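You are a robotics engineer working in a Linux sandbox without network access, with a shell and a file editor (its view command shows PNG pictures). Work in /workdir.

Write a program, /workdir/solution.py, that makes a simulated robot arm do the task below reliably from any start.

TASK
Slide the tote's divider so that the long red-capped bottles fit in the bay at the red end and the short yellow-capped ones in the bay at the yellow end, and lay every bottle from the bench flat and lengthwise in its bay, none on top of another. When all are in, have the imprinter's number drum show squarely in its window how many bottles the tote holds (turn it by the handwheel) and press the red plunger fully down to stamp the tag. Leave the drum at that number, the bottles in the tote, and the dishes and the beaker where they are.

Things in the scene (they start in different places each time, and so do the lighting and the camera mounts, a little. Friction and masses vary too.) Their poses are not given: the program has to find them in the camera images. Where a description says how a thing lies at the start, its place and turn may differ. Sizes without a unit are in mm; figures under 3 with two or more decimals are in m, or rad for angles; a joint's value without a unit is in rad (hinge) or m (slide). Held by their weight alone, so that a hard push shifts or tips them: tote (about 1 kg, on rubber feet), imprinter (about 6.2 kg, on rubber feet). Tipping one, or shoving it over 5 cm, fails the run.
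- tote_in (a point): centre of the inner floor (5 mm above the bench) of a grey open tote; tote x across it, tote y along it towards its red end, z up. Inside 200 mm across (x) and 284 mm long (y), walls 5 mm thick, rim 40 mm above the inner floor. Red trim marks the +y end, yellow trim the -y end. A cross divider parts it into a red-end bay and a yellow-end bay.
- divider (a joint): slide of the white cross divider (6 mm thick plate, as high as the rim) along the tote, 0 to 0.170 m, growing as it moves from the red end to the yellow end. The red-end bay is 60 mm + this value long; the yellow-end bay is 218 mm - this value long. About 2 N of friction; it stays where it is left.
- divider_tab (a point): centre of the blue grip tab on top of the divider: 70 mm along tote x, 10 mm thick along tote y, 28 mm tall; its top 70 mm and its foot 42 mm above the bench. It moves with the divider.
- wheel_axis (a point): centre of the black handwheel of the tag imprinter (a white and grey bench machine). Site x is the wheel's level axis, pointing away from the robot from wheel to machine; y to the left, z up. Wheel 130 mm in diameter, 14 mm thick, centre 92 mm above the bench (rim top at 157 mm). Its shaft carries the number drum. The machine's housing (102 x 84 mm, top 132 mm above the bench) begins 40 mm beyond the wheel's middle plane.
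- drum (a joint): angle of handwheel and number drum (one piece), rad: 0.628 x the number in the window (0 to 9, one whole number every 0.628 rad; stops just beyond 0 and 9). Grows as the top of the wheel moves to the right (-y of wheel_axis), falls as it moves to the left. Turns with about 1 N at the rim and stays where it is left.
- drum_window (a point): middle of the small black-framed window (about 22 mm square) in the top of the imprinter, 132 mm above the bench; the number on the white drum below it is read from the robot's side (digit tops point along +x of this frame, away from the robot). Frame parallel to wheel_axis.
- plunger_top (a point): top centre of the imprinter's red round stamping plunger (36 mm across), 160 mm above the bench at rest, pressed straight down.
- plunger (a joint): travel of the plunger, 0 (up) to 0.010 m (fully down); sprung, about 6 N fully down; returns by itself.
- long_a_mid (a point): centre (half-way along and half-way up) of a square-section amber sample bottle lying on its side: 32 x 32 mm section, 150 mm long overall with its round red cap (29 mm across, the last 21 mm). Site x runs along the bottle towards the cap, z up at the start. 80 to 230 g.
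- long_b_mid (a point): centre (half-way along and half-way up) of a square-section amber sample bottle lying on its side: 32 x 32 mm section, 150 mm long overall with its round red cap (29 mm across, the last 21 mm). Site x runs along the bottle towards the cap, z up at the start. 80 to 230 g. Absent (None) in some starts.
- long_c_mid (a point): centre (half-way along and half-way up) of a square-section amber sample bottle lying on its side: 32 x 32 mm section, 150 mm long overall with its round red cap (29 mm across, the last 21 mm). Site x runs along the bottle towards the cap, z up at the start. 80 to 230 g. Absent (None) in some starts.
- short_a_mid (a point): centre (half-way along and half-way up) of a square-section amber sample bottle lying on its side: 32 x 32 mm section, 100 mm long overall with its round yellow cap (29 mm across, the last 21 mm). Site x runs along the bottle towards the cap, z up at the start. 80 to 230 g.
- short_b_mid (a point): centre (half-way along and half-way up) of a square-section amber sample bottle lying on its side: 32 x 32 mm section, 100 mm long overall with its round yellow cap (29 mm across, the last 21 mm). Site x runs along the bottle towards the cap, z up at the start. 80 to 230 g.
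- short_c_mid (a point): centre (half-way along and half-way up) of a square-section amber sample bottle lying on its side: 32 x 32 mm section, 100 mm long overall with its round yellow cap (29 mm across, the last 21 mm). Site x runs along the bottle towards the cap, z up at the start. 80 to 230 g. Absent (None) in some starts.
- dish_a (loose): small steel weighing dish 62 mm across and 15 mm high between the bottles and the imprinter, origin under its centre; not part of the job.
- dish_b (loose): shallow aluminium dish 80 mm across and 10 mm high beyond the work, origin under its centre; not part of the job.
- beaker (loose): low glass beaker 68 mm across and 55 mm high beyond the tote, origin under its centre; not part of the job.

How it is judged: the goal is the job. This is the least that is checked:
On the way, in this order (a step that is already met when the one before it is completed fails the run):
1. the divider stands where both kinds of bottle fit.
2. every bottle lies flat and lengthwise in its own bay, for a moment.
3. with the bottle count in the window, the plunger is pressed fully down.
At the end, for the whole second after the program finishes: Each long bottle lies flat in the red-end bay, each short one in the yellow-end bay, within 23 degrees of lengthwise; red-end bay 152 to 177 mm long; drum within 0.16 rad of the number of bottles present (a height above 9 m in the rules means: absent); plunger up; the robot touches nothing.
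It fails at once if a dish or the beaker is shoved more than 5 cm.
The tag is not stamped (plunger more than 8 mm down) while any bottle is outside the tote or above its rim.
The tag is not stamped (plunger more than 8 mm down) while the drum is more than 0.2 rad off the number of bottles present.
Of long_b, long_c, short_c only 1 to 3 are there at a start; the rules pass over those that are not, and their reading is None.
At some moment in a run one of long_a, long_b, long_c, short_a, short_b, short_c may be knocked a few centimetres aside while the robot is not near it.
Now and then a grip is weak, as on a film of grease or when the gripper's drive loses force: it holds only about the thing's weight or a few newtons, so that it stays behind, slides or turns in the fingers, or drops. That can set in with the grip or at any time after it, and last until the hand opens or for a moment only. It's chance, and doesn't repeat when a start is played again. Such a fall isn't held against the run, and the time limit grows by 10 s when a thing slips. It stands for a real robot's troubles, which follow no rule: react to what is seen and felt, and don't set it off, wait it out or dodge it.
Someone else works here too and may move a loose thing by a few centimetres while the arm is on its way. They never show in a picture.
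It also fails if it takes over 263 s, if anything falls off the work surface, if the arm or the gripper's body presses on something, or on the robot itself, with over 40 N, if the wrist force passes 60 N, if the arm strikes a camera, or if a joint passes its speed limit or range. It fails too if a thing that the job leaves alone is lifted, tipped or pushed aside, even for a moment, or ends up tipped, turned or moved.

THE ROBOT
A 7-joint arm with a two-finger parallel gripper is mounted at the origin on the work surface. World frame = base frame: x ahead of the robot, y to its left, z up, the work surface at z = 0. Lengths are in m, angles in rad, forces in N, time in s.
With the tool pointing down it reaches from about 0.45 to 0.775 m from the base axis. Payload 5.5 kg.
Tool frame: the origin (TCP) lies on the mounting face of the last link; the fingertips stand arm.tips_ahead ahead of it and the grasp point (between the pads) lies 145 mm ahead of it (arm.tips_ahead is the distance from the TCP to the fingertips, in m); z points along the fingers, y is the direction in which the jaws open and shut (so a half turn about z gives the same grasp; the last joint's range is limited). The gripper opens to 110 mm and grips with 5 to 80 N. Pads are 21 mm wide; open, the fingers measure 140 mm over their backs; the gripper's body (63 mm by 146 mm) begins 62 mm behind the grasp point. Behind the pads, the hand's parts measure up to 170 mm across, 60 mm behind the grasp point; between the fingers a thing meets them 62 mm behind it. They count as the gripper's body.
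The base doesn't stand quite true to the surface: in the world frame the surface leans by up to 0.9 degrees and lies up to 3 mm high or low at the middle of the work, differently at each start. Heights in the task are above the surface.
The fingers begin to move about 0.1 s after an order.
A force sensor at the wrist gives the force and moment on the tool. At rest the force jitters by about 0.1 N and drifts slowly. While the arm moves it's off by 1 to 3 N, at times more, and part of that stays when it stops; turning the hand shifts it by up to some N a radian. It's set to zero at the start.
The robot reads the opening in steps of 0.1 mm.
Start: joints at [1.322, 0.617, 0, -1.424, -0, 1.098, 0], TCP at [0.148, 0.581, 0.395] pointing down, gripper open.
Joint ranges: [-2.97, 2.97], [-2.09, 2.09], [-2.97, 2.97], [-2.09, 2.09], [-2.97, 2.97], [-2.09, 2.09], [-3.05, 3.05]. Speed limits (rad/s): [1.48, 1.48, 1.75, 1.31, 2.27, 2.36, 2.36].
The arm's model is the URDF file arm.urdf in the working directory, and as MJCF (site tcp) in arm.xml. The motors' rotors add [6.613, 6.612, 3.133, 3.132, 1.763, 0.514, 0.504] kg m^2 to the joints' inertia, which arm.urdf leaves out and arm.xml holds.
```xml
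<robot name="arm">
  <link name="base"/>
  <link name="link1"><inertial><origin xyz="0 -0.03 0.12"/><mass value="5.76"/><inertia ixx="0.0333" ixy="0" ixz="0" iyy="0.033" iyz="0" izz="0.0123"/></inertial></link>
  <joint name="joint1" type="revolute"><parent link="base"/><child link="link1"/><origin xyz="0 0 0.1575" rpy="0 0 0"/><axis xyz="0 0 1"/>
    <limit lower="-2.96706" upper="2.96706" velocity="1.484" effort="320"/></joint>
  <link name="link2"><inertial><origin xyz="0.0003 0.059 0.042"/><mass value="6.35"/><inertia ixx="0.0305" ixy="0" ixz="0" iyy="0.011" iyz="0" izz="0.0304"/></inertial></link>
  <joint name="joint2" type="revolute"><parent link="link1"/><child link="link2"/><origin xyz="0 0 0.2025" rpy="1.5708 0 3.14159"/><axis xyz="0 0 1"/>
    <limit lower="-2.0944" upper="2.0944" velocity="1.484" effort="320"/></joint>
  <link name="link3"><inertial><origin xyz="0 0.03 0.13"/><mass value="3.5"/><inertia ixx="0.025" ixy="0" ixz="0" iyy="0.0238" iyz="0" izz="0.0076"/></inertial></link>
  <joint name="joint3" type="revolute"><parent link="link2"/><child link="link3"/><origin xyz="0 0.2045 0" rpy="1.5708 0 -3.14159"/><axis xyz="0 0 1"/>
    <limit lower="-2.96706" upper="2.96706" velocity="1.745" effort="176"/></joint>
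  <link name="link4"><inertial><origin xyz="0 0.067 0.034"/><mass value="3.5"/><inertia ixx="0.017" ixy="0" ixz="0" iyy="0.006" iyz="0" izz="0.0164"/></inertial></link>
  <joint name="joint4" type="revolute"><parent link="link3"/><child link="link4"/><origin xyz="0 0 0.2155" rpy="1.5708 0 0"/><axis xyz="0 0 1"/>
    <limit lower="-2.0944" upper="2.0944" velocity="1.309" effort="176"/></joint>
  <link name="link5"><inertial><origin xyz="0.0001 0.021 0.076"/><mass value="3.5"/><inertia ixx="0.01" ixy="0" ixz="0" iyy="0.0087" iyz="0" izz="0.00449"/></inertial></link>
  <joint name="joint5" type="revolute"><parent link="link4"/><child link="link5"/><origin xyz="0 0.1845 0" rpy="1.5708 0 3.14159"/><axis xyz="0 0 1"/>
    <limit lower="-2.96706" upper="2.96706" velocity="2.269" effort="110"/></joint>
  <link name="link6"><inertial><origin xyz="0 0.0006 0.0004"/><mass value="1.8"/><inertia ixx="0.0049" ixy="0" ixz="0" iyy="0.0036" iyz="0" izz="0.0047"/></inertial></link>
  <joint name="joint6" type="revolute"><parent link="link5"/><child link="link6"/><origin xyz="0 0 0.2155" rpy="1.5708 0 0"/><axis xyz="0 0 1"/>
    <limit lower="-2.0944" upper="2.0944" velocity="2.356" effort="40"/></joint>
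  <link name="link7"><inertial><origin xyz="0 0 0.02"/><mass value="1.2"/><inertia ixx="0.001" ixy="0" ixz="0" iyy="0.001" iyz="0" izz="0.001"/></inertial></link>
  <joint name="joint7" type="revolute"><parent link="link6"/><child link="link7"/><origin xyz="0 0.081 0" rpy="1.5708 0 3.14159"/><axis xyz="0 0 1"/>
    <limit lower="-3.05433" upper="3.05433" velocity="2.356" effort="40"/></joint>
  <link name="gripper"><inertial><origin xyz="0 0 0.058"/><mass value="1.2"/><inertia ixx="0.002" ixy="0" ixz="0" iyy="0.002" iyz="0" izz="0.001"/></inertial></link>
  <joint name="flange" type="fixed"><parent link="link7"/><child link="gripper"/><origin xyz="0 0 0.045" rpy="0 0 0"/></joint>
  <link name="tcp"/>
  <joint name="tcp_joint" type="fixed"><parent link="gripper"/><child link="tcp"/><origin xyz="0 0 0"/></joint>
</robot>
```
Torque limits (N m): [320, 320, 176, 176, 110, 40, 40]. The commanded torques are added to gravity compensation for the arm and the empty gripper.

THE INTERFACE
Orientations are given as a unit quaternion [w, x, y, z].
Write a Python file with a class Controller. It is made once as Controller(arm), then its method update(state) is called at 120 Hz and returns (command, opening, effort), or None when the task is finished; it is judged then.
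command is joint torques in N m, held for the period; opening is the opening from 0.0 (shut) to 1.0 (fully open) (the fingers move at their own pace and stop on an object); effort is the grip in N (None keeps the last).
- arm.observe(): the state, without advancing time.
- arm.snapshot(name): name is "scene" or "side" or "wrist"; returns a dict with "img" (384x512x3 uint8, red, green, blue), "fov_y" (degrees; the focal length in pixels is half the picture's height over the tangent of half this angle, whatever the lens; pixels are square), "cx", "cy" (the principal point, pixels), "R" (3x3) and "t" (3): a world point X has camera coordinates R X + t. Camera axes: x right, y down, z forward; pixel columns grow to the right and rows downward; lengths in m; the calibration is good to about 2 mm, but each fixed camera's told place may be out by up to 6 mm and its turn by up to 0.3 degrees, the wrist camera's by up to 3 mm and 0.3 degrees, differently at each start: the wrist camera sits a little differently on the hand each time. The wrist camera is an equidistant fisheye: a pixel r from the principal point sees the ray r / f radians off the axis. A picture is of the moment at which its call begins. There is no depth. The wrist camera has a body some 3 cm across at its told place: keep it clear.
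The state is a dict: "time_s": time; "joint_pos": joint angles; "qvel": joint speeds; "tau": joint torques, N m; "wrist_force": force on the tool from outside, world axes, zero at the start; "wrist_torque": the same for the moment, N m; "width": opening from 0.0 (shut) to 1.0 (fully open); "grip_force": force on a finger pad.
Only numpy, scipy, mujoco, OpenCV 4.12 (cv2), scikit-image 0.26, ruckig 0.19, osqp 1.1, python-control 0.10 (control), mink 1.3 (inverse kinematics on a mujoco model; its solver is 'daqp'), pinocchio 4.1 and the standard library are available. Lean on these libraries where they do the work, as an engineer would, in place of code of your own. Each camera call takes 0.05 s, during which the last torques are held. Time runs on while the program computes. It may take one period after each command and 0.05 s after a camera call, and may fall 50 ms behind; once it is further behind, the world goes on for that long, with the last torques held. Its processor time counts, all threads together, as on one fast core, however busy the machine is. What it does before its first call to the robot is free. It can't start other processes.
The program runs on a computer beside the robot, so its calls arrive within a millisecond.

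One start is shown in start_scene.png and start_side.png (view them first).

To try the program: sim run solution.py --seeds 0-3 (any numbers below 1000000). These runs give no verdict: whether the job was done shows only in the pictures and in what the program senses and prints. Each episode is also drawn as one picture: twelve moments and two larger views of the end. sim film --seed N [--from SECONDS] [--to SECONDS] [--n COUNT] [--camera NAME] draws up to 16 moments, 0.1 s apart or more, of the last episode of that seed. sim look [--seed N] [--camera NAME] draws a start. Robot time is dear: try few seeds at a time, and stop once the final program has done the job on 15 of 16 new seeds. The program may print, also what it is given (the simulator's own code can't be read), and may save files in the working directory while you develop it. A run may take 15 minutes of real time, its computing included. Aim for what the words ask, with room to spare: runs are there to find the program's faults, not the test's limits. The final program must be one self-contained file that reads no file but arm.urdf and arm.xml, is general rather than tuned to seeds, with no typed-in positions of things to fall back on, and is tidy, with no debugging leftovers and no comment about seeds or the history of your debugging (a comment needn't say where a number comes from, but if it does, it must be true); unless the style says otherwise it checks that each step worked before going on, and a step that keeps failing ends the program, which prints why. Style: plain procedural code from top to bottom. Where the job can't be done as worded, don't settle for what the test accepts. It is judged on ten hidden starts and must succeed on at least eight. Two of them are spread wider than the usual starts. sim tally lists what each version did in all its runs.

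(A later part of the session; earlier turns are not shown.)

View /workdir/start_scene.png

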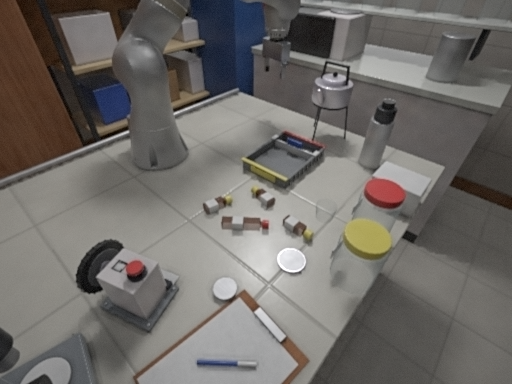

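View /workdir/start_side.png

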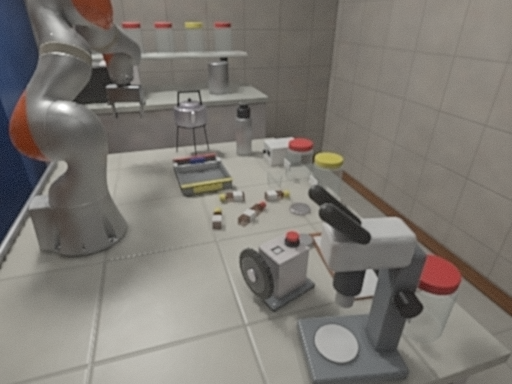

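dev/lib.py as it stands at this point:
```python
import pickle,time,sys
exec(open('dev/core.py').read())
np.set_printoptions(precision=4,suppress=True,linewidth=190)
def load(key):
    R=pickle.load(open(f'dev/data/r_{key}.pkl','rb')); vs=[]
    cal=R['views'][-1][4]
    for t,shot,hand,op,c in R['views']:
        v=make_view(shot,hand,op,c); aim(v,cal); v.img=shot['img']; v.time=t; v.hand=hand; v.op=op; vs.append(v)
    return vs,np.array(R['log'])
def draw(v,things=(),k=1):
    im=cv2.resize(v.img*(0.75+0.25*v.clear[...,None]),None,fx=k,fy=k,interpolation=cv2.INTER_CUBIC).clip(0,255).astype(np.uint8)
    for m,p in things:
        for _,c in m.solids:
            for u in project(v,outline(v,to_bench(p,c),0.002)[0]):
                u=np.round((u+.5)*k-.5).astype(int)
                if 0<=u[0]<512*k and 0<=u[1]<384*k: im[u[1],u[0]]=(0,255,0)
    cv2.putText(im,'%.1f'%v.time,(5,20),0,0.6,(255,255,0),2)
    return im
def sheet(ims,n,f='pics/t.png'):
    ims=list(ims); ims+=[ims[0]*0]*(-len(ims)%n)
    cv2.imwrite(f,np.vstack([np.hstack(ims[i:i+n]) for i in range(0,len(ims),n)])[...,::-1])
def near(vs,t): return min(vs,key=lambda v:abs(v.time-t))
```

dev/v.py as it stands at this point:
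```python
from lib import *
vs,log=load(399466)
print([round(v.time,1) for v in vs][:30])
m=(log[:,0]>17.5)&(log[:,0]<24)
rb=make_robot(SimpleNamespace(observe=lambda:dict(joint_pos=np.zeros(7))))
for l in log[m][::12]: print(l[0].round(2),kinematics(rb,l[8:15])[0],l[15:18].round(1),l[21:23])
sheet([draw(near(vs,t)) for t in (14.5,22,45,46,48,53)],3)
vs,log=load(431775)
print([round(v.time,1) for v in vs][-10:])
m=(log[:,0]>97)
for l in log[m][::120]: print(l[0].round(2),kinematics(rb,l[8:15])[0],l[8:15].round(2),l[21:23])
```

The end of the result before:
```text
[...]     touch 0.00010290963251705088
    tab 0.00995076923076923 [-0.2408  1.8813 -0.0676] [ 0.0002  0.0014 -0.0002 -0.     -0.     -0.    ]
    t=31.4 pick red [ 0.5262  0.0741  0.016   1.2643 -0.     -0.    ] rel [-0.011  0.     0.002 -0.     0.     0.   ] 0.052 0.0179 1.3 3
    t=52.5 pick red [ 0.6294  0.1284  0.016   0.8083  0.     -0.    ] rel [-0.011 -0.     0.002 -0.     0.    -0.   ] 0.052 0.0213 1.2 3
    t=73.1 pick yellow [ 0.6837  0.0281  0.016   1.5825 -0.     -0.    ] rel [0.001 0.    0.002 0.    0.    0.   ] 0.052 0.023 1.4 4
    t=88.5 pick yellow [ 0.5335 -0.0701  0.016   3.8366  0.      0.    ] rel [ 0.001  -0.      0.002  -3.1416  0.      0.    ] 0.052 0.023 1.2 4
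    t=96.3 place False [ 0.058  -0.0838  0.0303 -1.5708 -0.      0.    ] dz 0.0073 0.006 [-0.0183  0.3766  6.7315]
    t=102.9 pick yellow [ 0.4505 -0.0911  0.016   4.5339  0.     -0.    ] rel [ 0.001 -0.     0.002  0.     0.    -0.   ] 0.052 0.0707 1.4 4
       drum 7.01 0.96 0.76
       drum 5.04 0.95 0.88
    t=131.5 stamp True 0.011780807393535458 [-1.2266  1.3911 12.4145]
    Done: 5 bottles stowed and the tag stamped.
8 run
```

```bash
cd /workdir; awk '/^seed 11/,/^seed 12/' dev/out.txt | sed -n '/t=44.5/,/t=80.9/p' | cut -c1-220; awk '/^seed 13/,/^seed 14/' dev/out.txt | sed -n '/t=98.0/,/t=114.1/p' | cut -c1-220;  awk '/^seed 14: ran/,/^seed 15/' dev/out.txt | sed -n '/t=31.4/,/t=102.9/p' | cut -c1-220; cat > dev/v.py <<'E'
from lib import *
vs,log=load(430428); ims=[draw(v) for v in vs[:3]]
P=guesses(vs[:3],TOTE,0); sc=match(vs[:3],TOTE,P); print(sc.max(),P[sc.argmax()])
ims+=[cv2.cvtColor((np.maximum(v.colour['red'],v.colour['yellow']*.7)*255).astype(np.uint8),cv2.COLOR_GRAY2RGB) for v in vs[:3]]
vs,log=load(441592); ims+=[draw(near(vs,t)) for t in (55,56.5,59)]
vs,log=load(417908); ims+=[draw(near(vs,t)) for t in (91.5,94.7,99)]
sheet(ims,3)
E
python dev/v.py
```

View /workdir/pics/t.png

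```text
    t=44.5 pick red [ 0.5004 -0.0611  0.016   3.5293  0.      0.    ] rel [-0.011  -0.      0.002   3.1416  0.      0.    ] 0.052 0.046 1.1 3
       grip True True 0.03168 44.999515414237976 [-0.1052 -0.1223 -0.0621]
       t=47.6 in hand [-0.011  -0.     -0.002  -3.1416  0.      0.    ] [-0.0105 -0.0005 -0.0015  3.1415  0.0235  0.0046] 35 [0.275 0.275] [-0.3385  0.0916 -1.9436] [ 0.0071 -0.0129 -0.0041] 45.0 0.0317
       t=51.0 in hand [-0.011  -0.     -0.002  -3.1416  0.      0.    ] [-0.0112 -0.0002 -0.0019 -3.1414 -0.0043  0.0274] 28 [0.275 0.275] [-0.2288  0.5967 -1.7356] [-0.0304 -0.017  -0.0069] 45.0 0.0317
    t=52.7 place True [ 0.058   0.0493  0.0246 -1.5708  0.     -0.    ] dz 0.0016 0.006 [ 0.1996  0.4349 -0.7104]
       rejected yellow [0.5516 0.1044 0.018  2.5    0.     0.    ] 0.52 [ 0.556   0.1112  0.0182  2.2828 -0.3808  0.0246] 0.37
    t=57.0 survey {'red': 3, 'yellow': 3} tote [ 0.5291  0.289  -0.1892] -0.0245
          red [ 0.596   0.3323  0.039   1.3803  0.109  -0.0112] 0.97
          yellow [ 0.6066  0.0601  0.016   3.3754 -0.     -0.    ] 0.98
          in red [-0.0583  0.0603  0.021  -1.5684  0.     -0.    ] 0.81
          yellow [ 0.5858 -0.2025  0.016   1.2612 -0.     -0.    ] 1.0
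          yellow [ 0.4427 -0.1592  0.016   2.9508  0.     -0.    ] 1.0
          red [ 0.699  -0.1469  0.016   3.4516 -0.     -0.    ] 0.87
    t=59.0 pick red [ 0.5974  0.3366  0.021   1.388   0.     -0.    ] rel [-0.011  0.     0.002  0.     0.     0.   ] 0.044 0.0047 3.4 3
       grip True True 0.03168 44.963239431381226 [0.0452 0.0565 0.6872]
       t=62.1 in hand [ 0.011 -0.    -0.002  0.     0.    -0.   ] [ 0.0114 -0.0002 -0.0015 -0.0021 -0.0467 -0.0329] 35 [0.7625 0.725 ] [-0.0397 -0.1822 -1.3911] [ 0.0026 -0.0114 -0.0051] 45.0 0.0317
       t=65.9 in hand [ 0.011 -0.    -0.002  0.     0.    -0.   ] [ 0.0117 -0.0001 -0.001  -0.0089 -0.035  -0.0328] 40 [0.7625 0.7625] [ 0.0909  0.1397 -1.5009] [0.0275 0.0118 0.0065] 45.0 0.0317
    t=67.7 place True [ 0.058   0.0713  0.0232 -1.5708  0.     -0.    ] dz 0.0002 0.006 [-0.0357  0.4272 -0.5337]
       rejected yellow [0.5516 0.1044 0.018  2.5    0.     0.    ] 0.52 [ 0.5519  0.1109  0.016   2.565  -0.      0.    ] 0.21
    t=71.8 survey {'red': 3, 'yellow': 2} tote [ 0.5291  0.289  -0.189 ] -0.0245
          in red [ 0.058   0.0598  0.021  -1.577   0.     -0.    ] 0.84
          yellow [ 0.6066  0.0602  0.016   3.3757 -0.      0.    ] 0.98
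          in red [-0.0583  0.0602  0.021  -1.5672  0.     -0.    ] 0.81
          yellow [ 0.5858 -0.2027  0.016   1.2607 -0.     -0.    ] 1.0
          red [ 0.6987 -0.1474  0.016   3.4464 -0.      0.    ] 0.97
       rejected yellow [0.5516 0.1044 0.018  2.5    0.     0.    ] 0.52 [ 0.5682  0.108   0.016   2.1957 -0.      0.    ] 0.34
    t=76.6 survey {'red': 3, 'yellow': 3} tote [ 0.5292  0.2892 -0.1891] -0.0246
          in red [ 0.0581  0.0598  0.021  -1.5776  0.     -0.    ] 0.85
          yellow [ 0.6067  0.0603  0.016   3.3781 -0.     -0.    ] 0.97
          in red [-0.0582  0.0602  0.021  -1.569   0.     -0.    ] 0.81
          yellow [ 0.5859 -0.2026  0.016   1.2604 -0.      0.    ] 0.99
          red [ 0.699  -0.1474  0.016   3.4454 -0.      0.    ] 0.98
          yellow [ 0.4428 -0.1593  0.016   2.9452  0.      0.    ] 0.98
          round [(array([ 0.78, -0.05]), 0.042), (array([ 0.668, -0.24 ]), 0.033), (array([0.786, 0.082]), 0.036000000000000004)]
    t=80.9 pick red [ 0.699  -0.1472  0.016   3.4456 -0.     -0.    ] rel [-0.011  0.     0.002  0.     0.    -0.   ] 0.052 0.0364 1.7 4
    t=98.0 pick red [ 0.5842 -0.236   0.016   4.2009  0.      0.    ] rel [-0.024   0.      0.002   3.1416  0.     -0.    ] 0.044 0.0083 3.7 3
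       grip True True 0.03168 44.99957084655762 [ 0.1048  0.4892 -0.2303]
       t=101.0 in hand [-0.024  -0.     -0.002  -3.1416  0.      0.    ] [-0.0238 -0.0004 -0.0034  3.1408  0.0381  0.0182] 27 [0.1305 0.1323] [ 0.2775  0.2668 -1.7871] [-0.0102 -0.0327 -0.0006] 45.0 0.0317
       t=105.4 in hand [-0.024  -0.     -0.002  -3.1416  0.      0.    ] [-0.0238 -0.0007 -0.0019 -3.1379  0.005   0.0233] 16 [0.1667 0.1667] [ 1.2457 -0.2231 -1.528 ] [-0.0046 -0.0218  0.0407] 45.0 0.0317
    t=107.2 place True [-0.      0.036   0.0242 -1.5708 -0.      0.    ] dz 0.0012 0.0059 [ 0.8631 -0.2749 -0.8178]
       rejected red [0.5646 0.4549 0.018  0.4    0.     0.    ] 0.52 [0.56   0.4488 0.0292 0.6069 0.3682 0.0889] 0.34
    t=112.0 survey {'red': 3, 'yellow': 3} tote [ 0.5505  0.3254 -0.0961] -0.0251
          in red [-0.0583  0.0601  0.021   1.5738 -0.      0.    ] 1.0
          in yellow [-0.0581 -0.0855  0.021  -1.581   0.     -0.    ] 0.84
          in red [-0.      0.06    0.021   1.5723 -0.      0.    ] 1.0
          yellow [ 0.5998  0.2394  0.0359  4.617   0.1143 -0.0157] 1.0
          in red [ 0.0579  0.0602  0.021   1.5733 -0.      0.    ] 1.0
          yellow [ 0.37   -0.2141  0.016   5.946  -0.     -0.    ] 0.8
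    t=114.1 pick yellow [ 0.6001  0.2345  0.021   4.6095 -0.      0.    ] rel [0.001  0.     0.002  3.1416 0.     0.    ] 0.044 0.0049 3.3 3
    t=31.4 pick red [ 0.5262  0.0741  0.016   1.2643 -0.     -0.    ] rel [-0.011  0.     0.002 -0.     0.     0.   ] 0.052 0.0179 1.3 3
       grip True True 0.03168 44.999880194664 [-0.1105  0.1984 -1.0745]
       t=34.5 in hand [ 0.011 -0.    -0.002  0.    -0.    -0.   ] [ 0.0113 -0.0004 -0.0028 -0.0005 -0.0572 -0.0129] 38 [0.7625 0.725 ] [ 0.1762 -0.0848 -1.2595] [ 0.0037 -0.0035  0.0104] 45.0 0.0317
       t=38.9 in hand [ 0.011 -0.    -0.002  0.    -0.    -0.   ] [ 0.0114 -0.0008 -0.0018  0.0042 -0.055  -0.004 ] 35 [0.7625 0.725 ] [ 0.3928  0.0721 -1.3099] [ 0.0099  0.0041 -0.0064] 45.0 0.0317
    t=40.7 place True [-0.058   0.0712  0.024  -1.5708  0.     -0.    ] dz 0.001 0.006 [0.2948 0.428  0.0242]
       rejected red [0.4248 0.4592 0.018  0.2    0.     0.    ] 0.53 [0.4272 0.4642 0.016  0.2224 0.     0.    ] 0.47
    t=45.2 survey {'red': 2, 'yellow': 2} tote [ 0.4115  0.3201 -0.1142] -0.0247
          in red [-0.0583  0.0602  0.021  -1.5694  0.     -0.    ] 0.96
          red [ 0.6293  0.1284  0.016   0.8092  0.     -0.    ] 0.93
          yellow [ 0.5633 -0.098   0.016   4.0037  0.     -0.    ] 0.75
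          yellow [ 0.6835  0.028   0.016   1.5817 -0.      0.    ] 0.79
       rejected red [0.4248 0.4592 0.018  0.2    0.     0.    ] 0.53 [0.4271 0.4652 0.016  0.2166 0.     0.    ] 0.41
    t=50.3 survey {'red': 2, 'yellow': 3} tote [ 0.4113  0.3202 -0.1146] -0.0247
          in red [-0.0581  0.06    0.021  -1.5689  0.     -0.    ] 0.88
          red [0.6293 0.1285 0.016  0.8077 0.     0.    ] 0.95
          yellow [ 0.5334 -0.0701  0.016   3.8391  0.      0.    ] 0.85
          yellow [ 0.4509 -0.0912  0.016   4.5327  0.      0.    ] 0.85
          yellow [ 0.6836  0.028   0.016   1.5801  0.     -0.    ] 0.77
          round [(array([ 0.788, -0.12 ]), 0.042), (array([ 0.662, -0.246]), 0.042), (array([0.772, 0.096]), 0.036000000000000004)]
    t=52.5 pick red [ 0.6294  0.1284  0.016   0.8083  0.     -0.    ] rel [-0.011 -0.     0.002 -0.     0.    -0.   ] 0.052 0.0213 1.2 3
       grip True True 0.03168 44.999290108680725 [ 0.149  -0.0241  0.4275]
       t=55.5 in hand [ 0.011 -0.    -0.002  0.    -0.    -0.   ] [ 0.0112 -0.0003 -0.0025 -0.0027 -0.0515 -0.0169] 40 [0.7625 0.725 ] [ 0.055   0.1466 -1.2927] [ 0.0211 -0.0038  0.0012] 28.1 0.0318
       t=59.1 in hand [ 0.011 -0.    -0.002  0.    -0.    -0.   ] [ 0.0117  0.0003 -0.0017 -0.0188 -0.0718 -0.0491] 33 [0.7625 0.725 ] [-0.0164  0.3161 -1.1268] [ 0.0055  0.0078 -0.0072] 28.1 0.0318
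    t=61.0 place True [ 0.058   0.0712  0.0234 -1.5708  0.     -0.    ] dz 0.0004 0.006 [ 0.0513  0.0936 -1.1011]
       rejected yellow [ 0.4563 -0.0894  0.018   4.5     0.      0.    ] 0.57 [ 0.4507 -0.0911  0.016   4.5289  0.     -0.    ] 0.63
    t=65.3 survey {'red': 2, 'yellow': 2} tote [ 0.4115  0.3201 -0.1144] -0.0248
          in red [ 0.0576  0.0601  0.021  -1.5634  0.     -0.    ] 0.89
          in red [-0.0583  0.0602  0.021  -1.568   0.     -0.    ] 0.97
          yellow [ 0.5335 -0.0701  0.016   3.8386  0.      0.    ] 0.8
          yellow [0.6837 0.0279 0.016  1.5775 0.     0.    ] 0.77
    t=70.4 survey {'red': 2, 'yellow': 3} tote [ 0.4114  0.3202 -0.1143] -0.0247
          in red [ 0.0577  0.0601  0.021  -1.5649  0.     -0.    ] 0.81
          in red [-0.0582  0.0601  0.021  -1.5686  0.     -0.    ] 0.87
          yellow [ 0.5334 -0.0701  0.016   3.8383  0.      0.    ] 0.85
          yellow [ 0.4509 -0.0912  0.016   4.5312  0.      0.    ] 0.83
          yellow [ 0.6837  0.0281  0.016   1.58    0.     -0.    ] 0.75
          round [(array([ 0.788, -0.12 ]), 0.042), (array([ 0.662, -0.246]), 0.042), (array([0.772, 0.096]), 0.036000000000000004)]
    t=73.1 pick yellow [ 0.6837  0.0281  0.016   1.5825 -0.     -0.    ] rel [0.001 0.    0.002 0.    0.    0.   ] 0.052 0.023 1.4 4
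       grip True True 0.03168 44.999810457229614 [0.0095 0.0437 0.8403]
       t=76.2 in hand [-0.001 -0.    -0.002  0.     0.    -0.   ] [ 0.     -0.0006  0.0001 -0.0137  0.0203  0.0119] 10 [0.4521 0.4122] [-0.0605 -0.0298 -1.3881] [-0.0013  0.0011 -0.0088] 34.3 0.0317
       t=80.8 in hand [-0.001 -0.    -0.002  0.     0.    -0.   ] [-0.0007 -0.0003 -0.0017  0.0081 -0.043  -0.0359] 21 [0.6163 0.6213] [ 0.1332  0.0845 -1.4266] [0.0241 0.0228 0.0051] 34.3 0.0317
    t=82.6 place True [-0.058  -0.0858  0.0228 -1.5708  0.     -0.    ] dz -0.0002 0.006 [ 1.0595  0.5869 -1.0486]
    t=87.0 survey {'red': 2, 'yellow': 3} tote [ 0.4114  0.3201 -0.1142] -0.0246
          in red [ 0.0576  0.0602  0.021  -1.5636  0.     -0.    ] 0.82
          in yellow [-0.0582 -0.0855  0.021  -1.5651  0.     -0.    ] 0.96
          in red [-0.0582  0.0602  0.021  -1.569   0.     -0.    ] 0.98
          yellow [ 0.5334 -0.0701  0.016   3.8356  0.      0.    ] 0.83
          yellow [ 0.4509 -0.091   0.016   4.534   0.     -0.    ] 0.81
    t=88.5 pick yellow [ 0.5335 -0.0701  0.016   3.8366  0.      0.    ] rel [ 0.001  -0.      0.002  -3.1416  0.      0.    ] 0.052 0.023 1.2 4
       grip True True 0.03168 44.99667942523956 [ 0.0367 -0.1676  0.4576]
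       t=91.5 in hand [ 0.001  -0.     -0.002  -3.1416  0.      0.    ] [ 0.0011 -0.0005 -0.006  -3.1407 -0.032   0.0181] 24 [0.3956 0.4681] [-0.0193  0.1624 -1.0166] [ 0.0284 -0.0087 -0.0068] 45.0 0.0317
       t=95.1 in hand [ 0.001  -0.     -0.002  -3.1416  0.      0.    ] [ 0.007  -0.0012 -0.0011  3.1413  0.133   0.0069] 12 [0.425  0.4625] [-0.0186  0.095  -0.9061] [ 0.0349 -0.0077  0.0012] 45.0 0.0317
    t=96.3 place False [ 0.058  -0.0838  0.0303 -1.5708 -0.      0.    ] dz 0.0073 0.006 [-0.0183  0.3766  6.7315]
    t=100.7 survey {'red': 2, 'yellow': 3} tote [ 0.4114  0.3201 -0.114 ] -0.0245
          in red [ 0.0576  0.0602  0.021  -1.5631  0.     -0.    ] 0.82
          in yellow [-0.0583 -0.0855  0.021  -1.5654  0.     -0.    ] 0.94
          in red [-0.0582  0.0602  0.021  -1.5694  0.     -0.    ] 0.85
          in yellow [ 0.0575 -0.0846  0.021   1.5514 -0.      0.    ] 0.83
          yellow [ 0.4508 -0.0913  0.016   4.5301  0.      0.    ] 0.81
    t=102.9 pick yellow [ 0.4505 -0.0911  0.016   4.5339  0.     -0.    ] rel [ 0.001 -0.     0.002  0.     0.    -0.   ] 0.052 0.0707 1.4 4
0.2936490960419178 [0.4187 0.28   0.     6.1    0.     0.    ]
```

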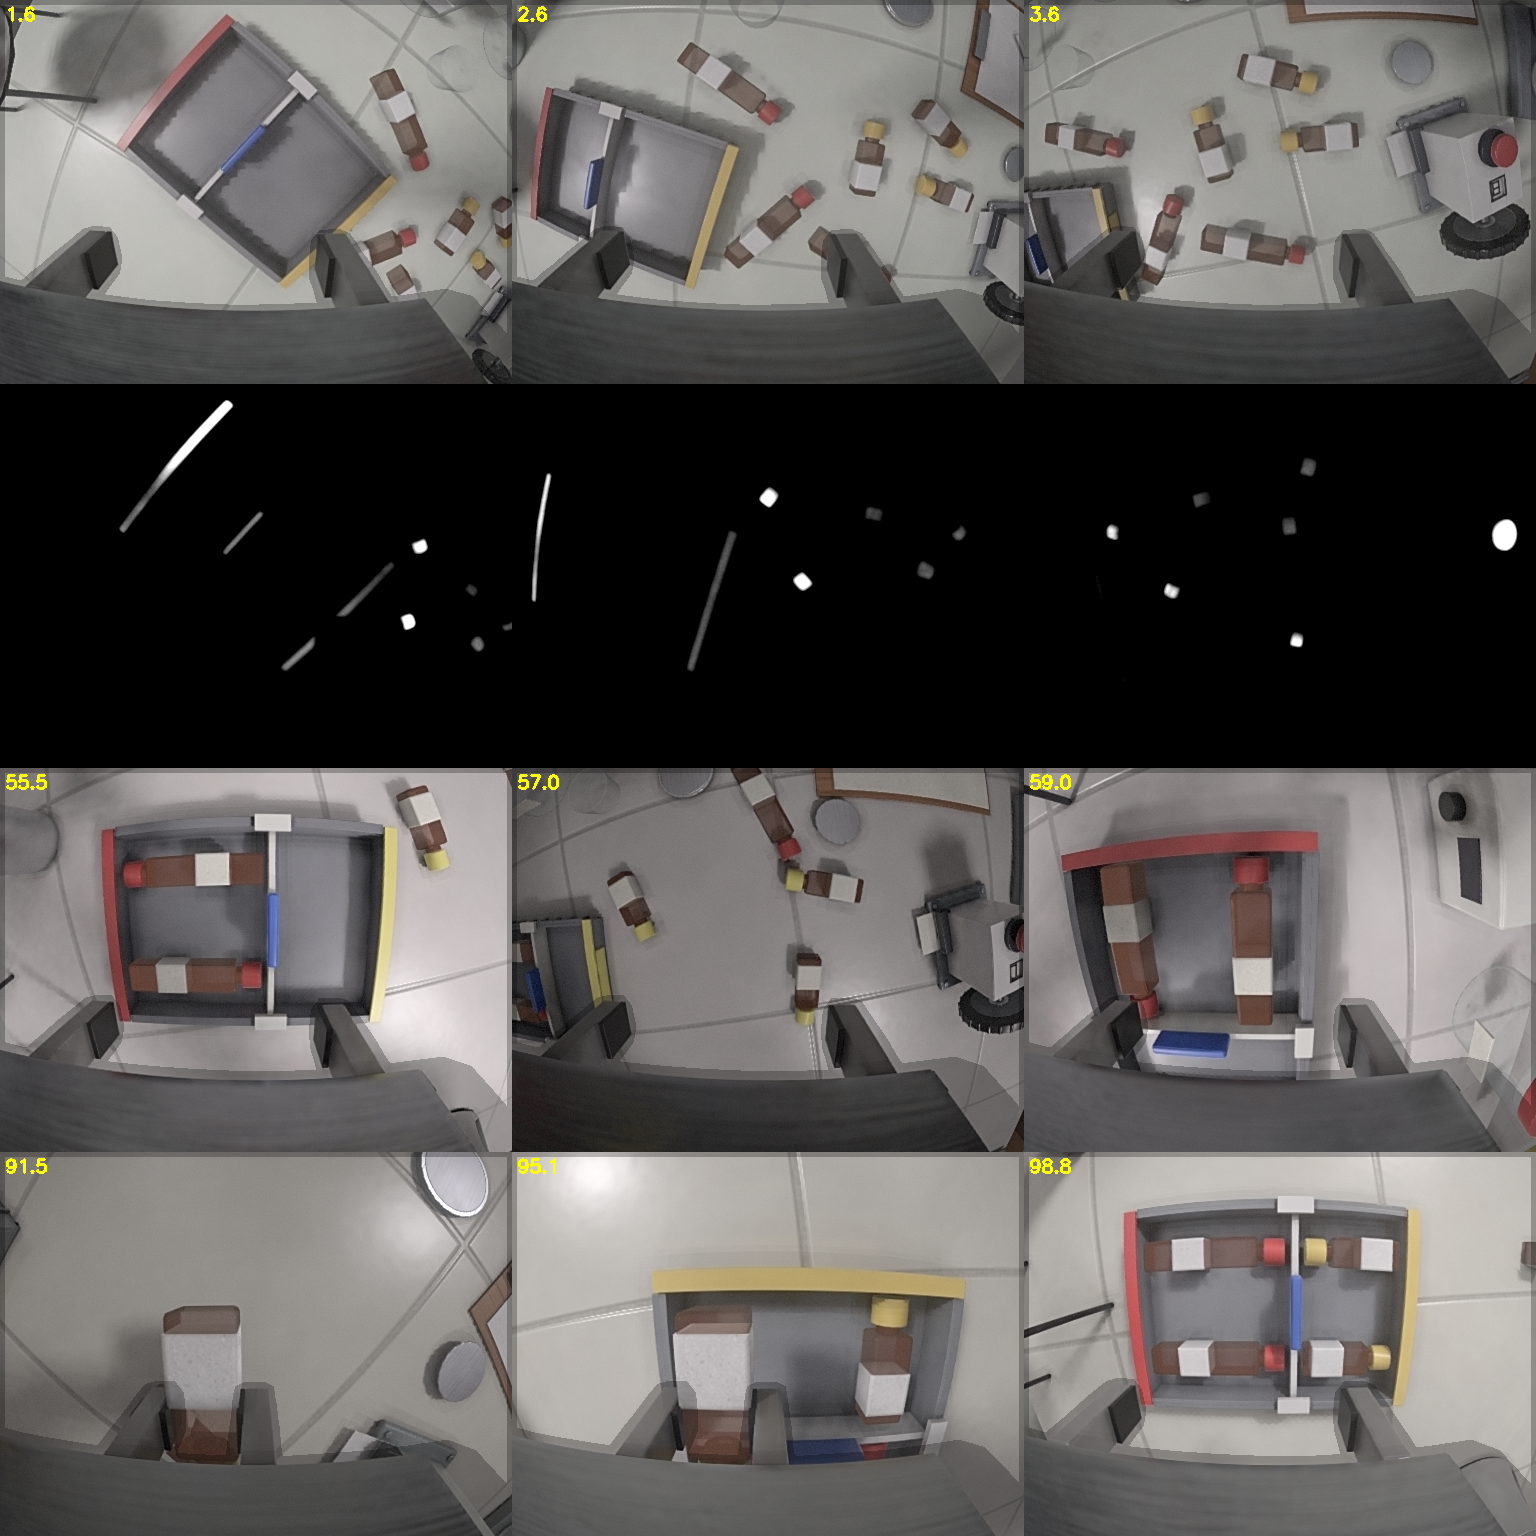

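```bash
cd /workdir; cat > dev/t7.py <<'E'
from lib import *
import lib,glob
lib.DEBUG=False
for f in sorted(glob.glob('dev/data/r_*.pkl')):
    key=f[11:-4]; vs,log=load(key)
    if len(vs)<12: continue
    S=[v for v in vs if v.hand[2]>0.2 and v.time>20][:5]
    tote=locate(S,TOTE,'',guesses(S,TOTE,0)); bs=find_bottles(S,tote)
    def col(items):
        out=[]
        for v in S:
            g=128/np.median(v.img)
            for P in items:
                px=project(v,P); ok=lookup(v.clear,px)>0; out.append(lookup(v.img,px)[ok]*g)
        c=np.vstack(out); d=np.c_[c[:,0]-c[:,1],c[:,1]-c[:,2]]; return '%4d %4d (%3d)'%(*np.median(d,0),np.percentile(d.sum(1),20))
    pr=lambda c,i:[to_bench(b.pose,BOTTLES[b.colour].probes[i][1]) for b in bs if b.colour in c]
    im=S[2].img[:300].reshape(-1,3)*128./np.median(S[2].img)
    print(key,'bench %3d %3d'%(np.median(im[:,0]-im[:,1]),np.median(im[:,1]-im[:,2])),'| rcap',col(pr(['red'],0)),'ycap',col(pr(['yellow'],0)),'amber',col(pr(['red'],1)),'label',col(pr(['red'],3)),'rtrim',col([to_bench(tote,TOTE.probes[0][1])]),'ytrim',col([to_bench(tote,TOTE.probes[2][1])]))
    m=(log[:,23]==0)&(abs(log[:,21]-0.032)<0.002)&(log[:,22]<40); i=np.flatnonzero(m)
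    for g in np.split(i,np.flatnonzero(np.diff(i)>1)+1):
        if len(g)>8: print('      weak',log[g[0],0].round(1),log[g[-1],0].round(1),np.median(log[g,22]).round(1),log[g,22].min().round(1))
vs,log=load(417908); m=(log[:,0]>95.2)&(log[:,0]<96.8); print(log[m][::8][:,[0,15,16,17,18,19,21,22]])
E
python dev/t7.py
```

```text
370903 bench   8   2 | rcap   81    0 ( 69) ycap   14   53 ( 61) amber   23    6 ( 27) label    6    1 (  6) rtrim   92    0 ( 77) ytrim   15   60 ( 65)
381550 bench   0   3 | rcap   67    0 ( 56) ycap   14   49 ( 56) amber   19    7 ( 24) label    3    5 (  8) rtrim   98   -1 ( 82) ytrim   16   58 ( 69)
      weak 48.6 48.7 10.5 9.2
399466 bench   3   1 | rcap   70    0 ( 63) ycap   13   56 ( 55) amber   17    5 ( 19) label    3    0 (  3) rtrim   69   -1 ( 55) ytrim   14   62 ( 60)
412374 bench   4   3 | rcap   79    0 ( 66) ycap   21   53 ( 57) amber   17    6 ( 20) label    9    0 (  9) rtrim   74    0 ( 61) ytrim   22   56 ( 72)
412898 bench   5   2 | rcap   66    0 ( 57) ycap   23   50 ( 63) amber   16    5 ( 19) label    3   -2 (  0) rtrim   85   -1 ( 77) ytrim   24   52 ( 72)
414446 bench   2   4 | rcap   70    0 ( 60) ycap    7   58 ( 57) amber   18    7 ( 23) label    7    2 (  8) rtrim   83   -1 ( 77) ytrim    8   65 ( 64)
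417908 bench   4   4 | rcap   69    0 ( 53) ycap   17   41 ( 51) amber   17    6 ( 21) label    3    0 (  1) rtrim   88    0 ( 78) ytrim   20   50 ( 68)
      weak 54.8 61.0 28.1 28.1
      weak 75.5 82.6 34.3 34.3
      weak 90.9 91.0 8.5 6.2
418140 bench   4   2 | rcap   67    0 ( 55) ycap   16   43 ( 53) amber   14    4 ( 18) label    6    0 (  6) rtrim   65   -1 ( 54) ytrim   17   51 ( 58)
418975 bench   0   2 | rcap   71    0 ( 63) ycap   10   51 ( 54) amber   20    7 ( 24) label    3    1 (  4) rtrim   88    0 ( 71) ytrim   11   61 ( 68)
431775 bench   3   2 | rcap   72    0 ( 62) ycap    8   51 ( 51) amber   17    6 ( 22) label    3    0 (  3) rtrim   85   -1 ( 73) ytrim    9   61 ( 56)
433227 bench   4   0 | rcap   81    0 ( 69) ycap   15   51 ( 61) amber   17    4 ( 20) label    4   -1 (  1) rtrim  107    0 ( 82) ytrim   18   62 ( 71)
437867 bench   7   2 | rcap   66    0 ( 57) ycap   21   51 ( 63) amber   19    6 ( 23) label    3    0 (  3) rtrim   57   -1 ( 42) ytrim   21   54 ( 64)
      weak 57.1 62.7 27.0 27.0
      weak 74.4 74.6 15.5 15.1
441592 bench   7   0 | rcap   70    0 ( 63) ycap    9   59 ( 62) amber   24    7 ( 26) label    5    5 (  9) rtrim   68   -1 ( 60) ytrim   10   60 ( 59)
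[[95.2083 -0.0435 -0.1952 -0.5018  0.0179  0.0098  0.0317 44.9997]
 [95.275  -0.0328  0.0256 -0.0952  0.0025  0.0034  0.0317 44.9998]
 [95.3417  0.1627 -0.2189  0.3518  0.0176 -0.0139  0.0317 44.9997]
 [95.4083 -0.2548  0.8127 -0.4755  0.0353  0.0102  0.0317 44.9998]
 [95.475   0.3621  0.3927  1.1237  0.0481 -0.0014  0.0317 44.9999]
 [95.5417  0.2061  0.985  -0.7277  0.0239  0.0062  0.0317 44.9998]
 [95.6083  0.0435  0.3602 -0.7456  0.0225  0.0099  0.0317 44.9999]
 [95.675   0.2254  1.7428 -0.7343  0.0462  0.0212  0.0317 44.9998]
 [95.7417  0.1799  0.399  -0.6527  0.0146  0.0275  0.0317 44.9997]
 [95.8083  0.1648  0.3891 -0.9628  0.0504 -0.001   0.0317 44.9995]
 [95.875  -0.5464  0.0063 -0.319   0.0152  0.0077  0.0317 44.9997]
 [95.9417 -0.1397 -0.0047 -0.8247  0.0244  0.016   0.0317 44.9998]
 [96.0083 -0.625  -0.7015 -1.2523 -0.0301  0.0073  0.0317 44.9998]
 [96.075   0.6568 -0.6703 -1.9025 -0.013   0.0388  0.0317 44.9997]
 [96.1417  0.2135 -0.3119 -1.72    0.0087  0.0159  0.0317 44.9999]
 [96.2083  0.0307  0.5445 -0.8781  0.0028  0.022   0.0317 44.9996]
 [96.275  -0.8643  1.8214 10.2536 -0.1874  0.2604  0.0317 45.0011]
 [96.3417  0.6193  0.8192  6.7738 -0.1631  0.1039  0.0317 45.0005]
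 [96.4083 -0.3713  0.8928  7.5007 -0.1035  0.1258  0.0317 45.0008]
 [96.475   0.397   0.2755  0.5007  0.0235 -0.0112  0.0358  0.    ]
 [96.5417 -0.1689 -0.007  -0.2742  0.011   0.0302  0.0405  0.    ]
 [96.6083  0.2407  0.1428 -0.1152  0.0177  0.0004  0.0416  0.    ]
 [96.675   0.0781  0.0441 -0.2167  0.0192  0.015   0.0419  0.    ]
 [96.7417  0.066   0.1233 -1.9711  0.0274  0.0135  0.0419  0.    ]]
```

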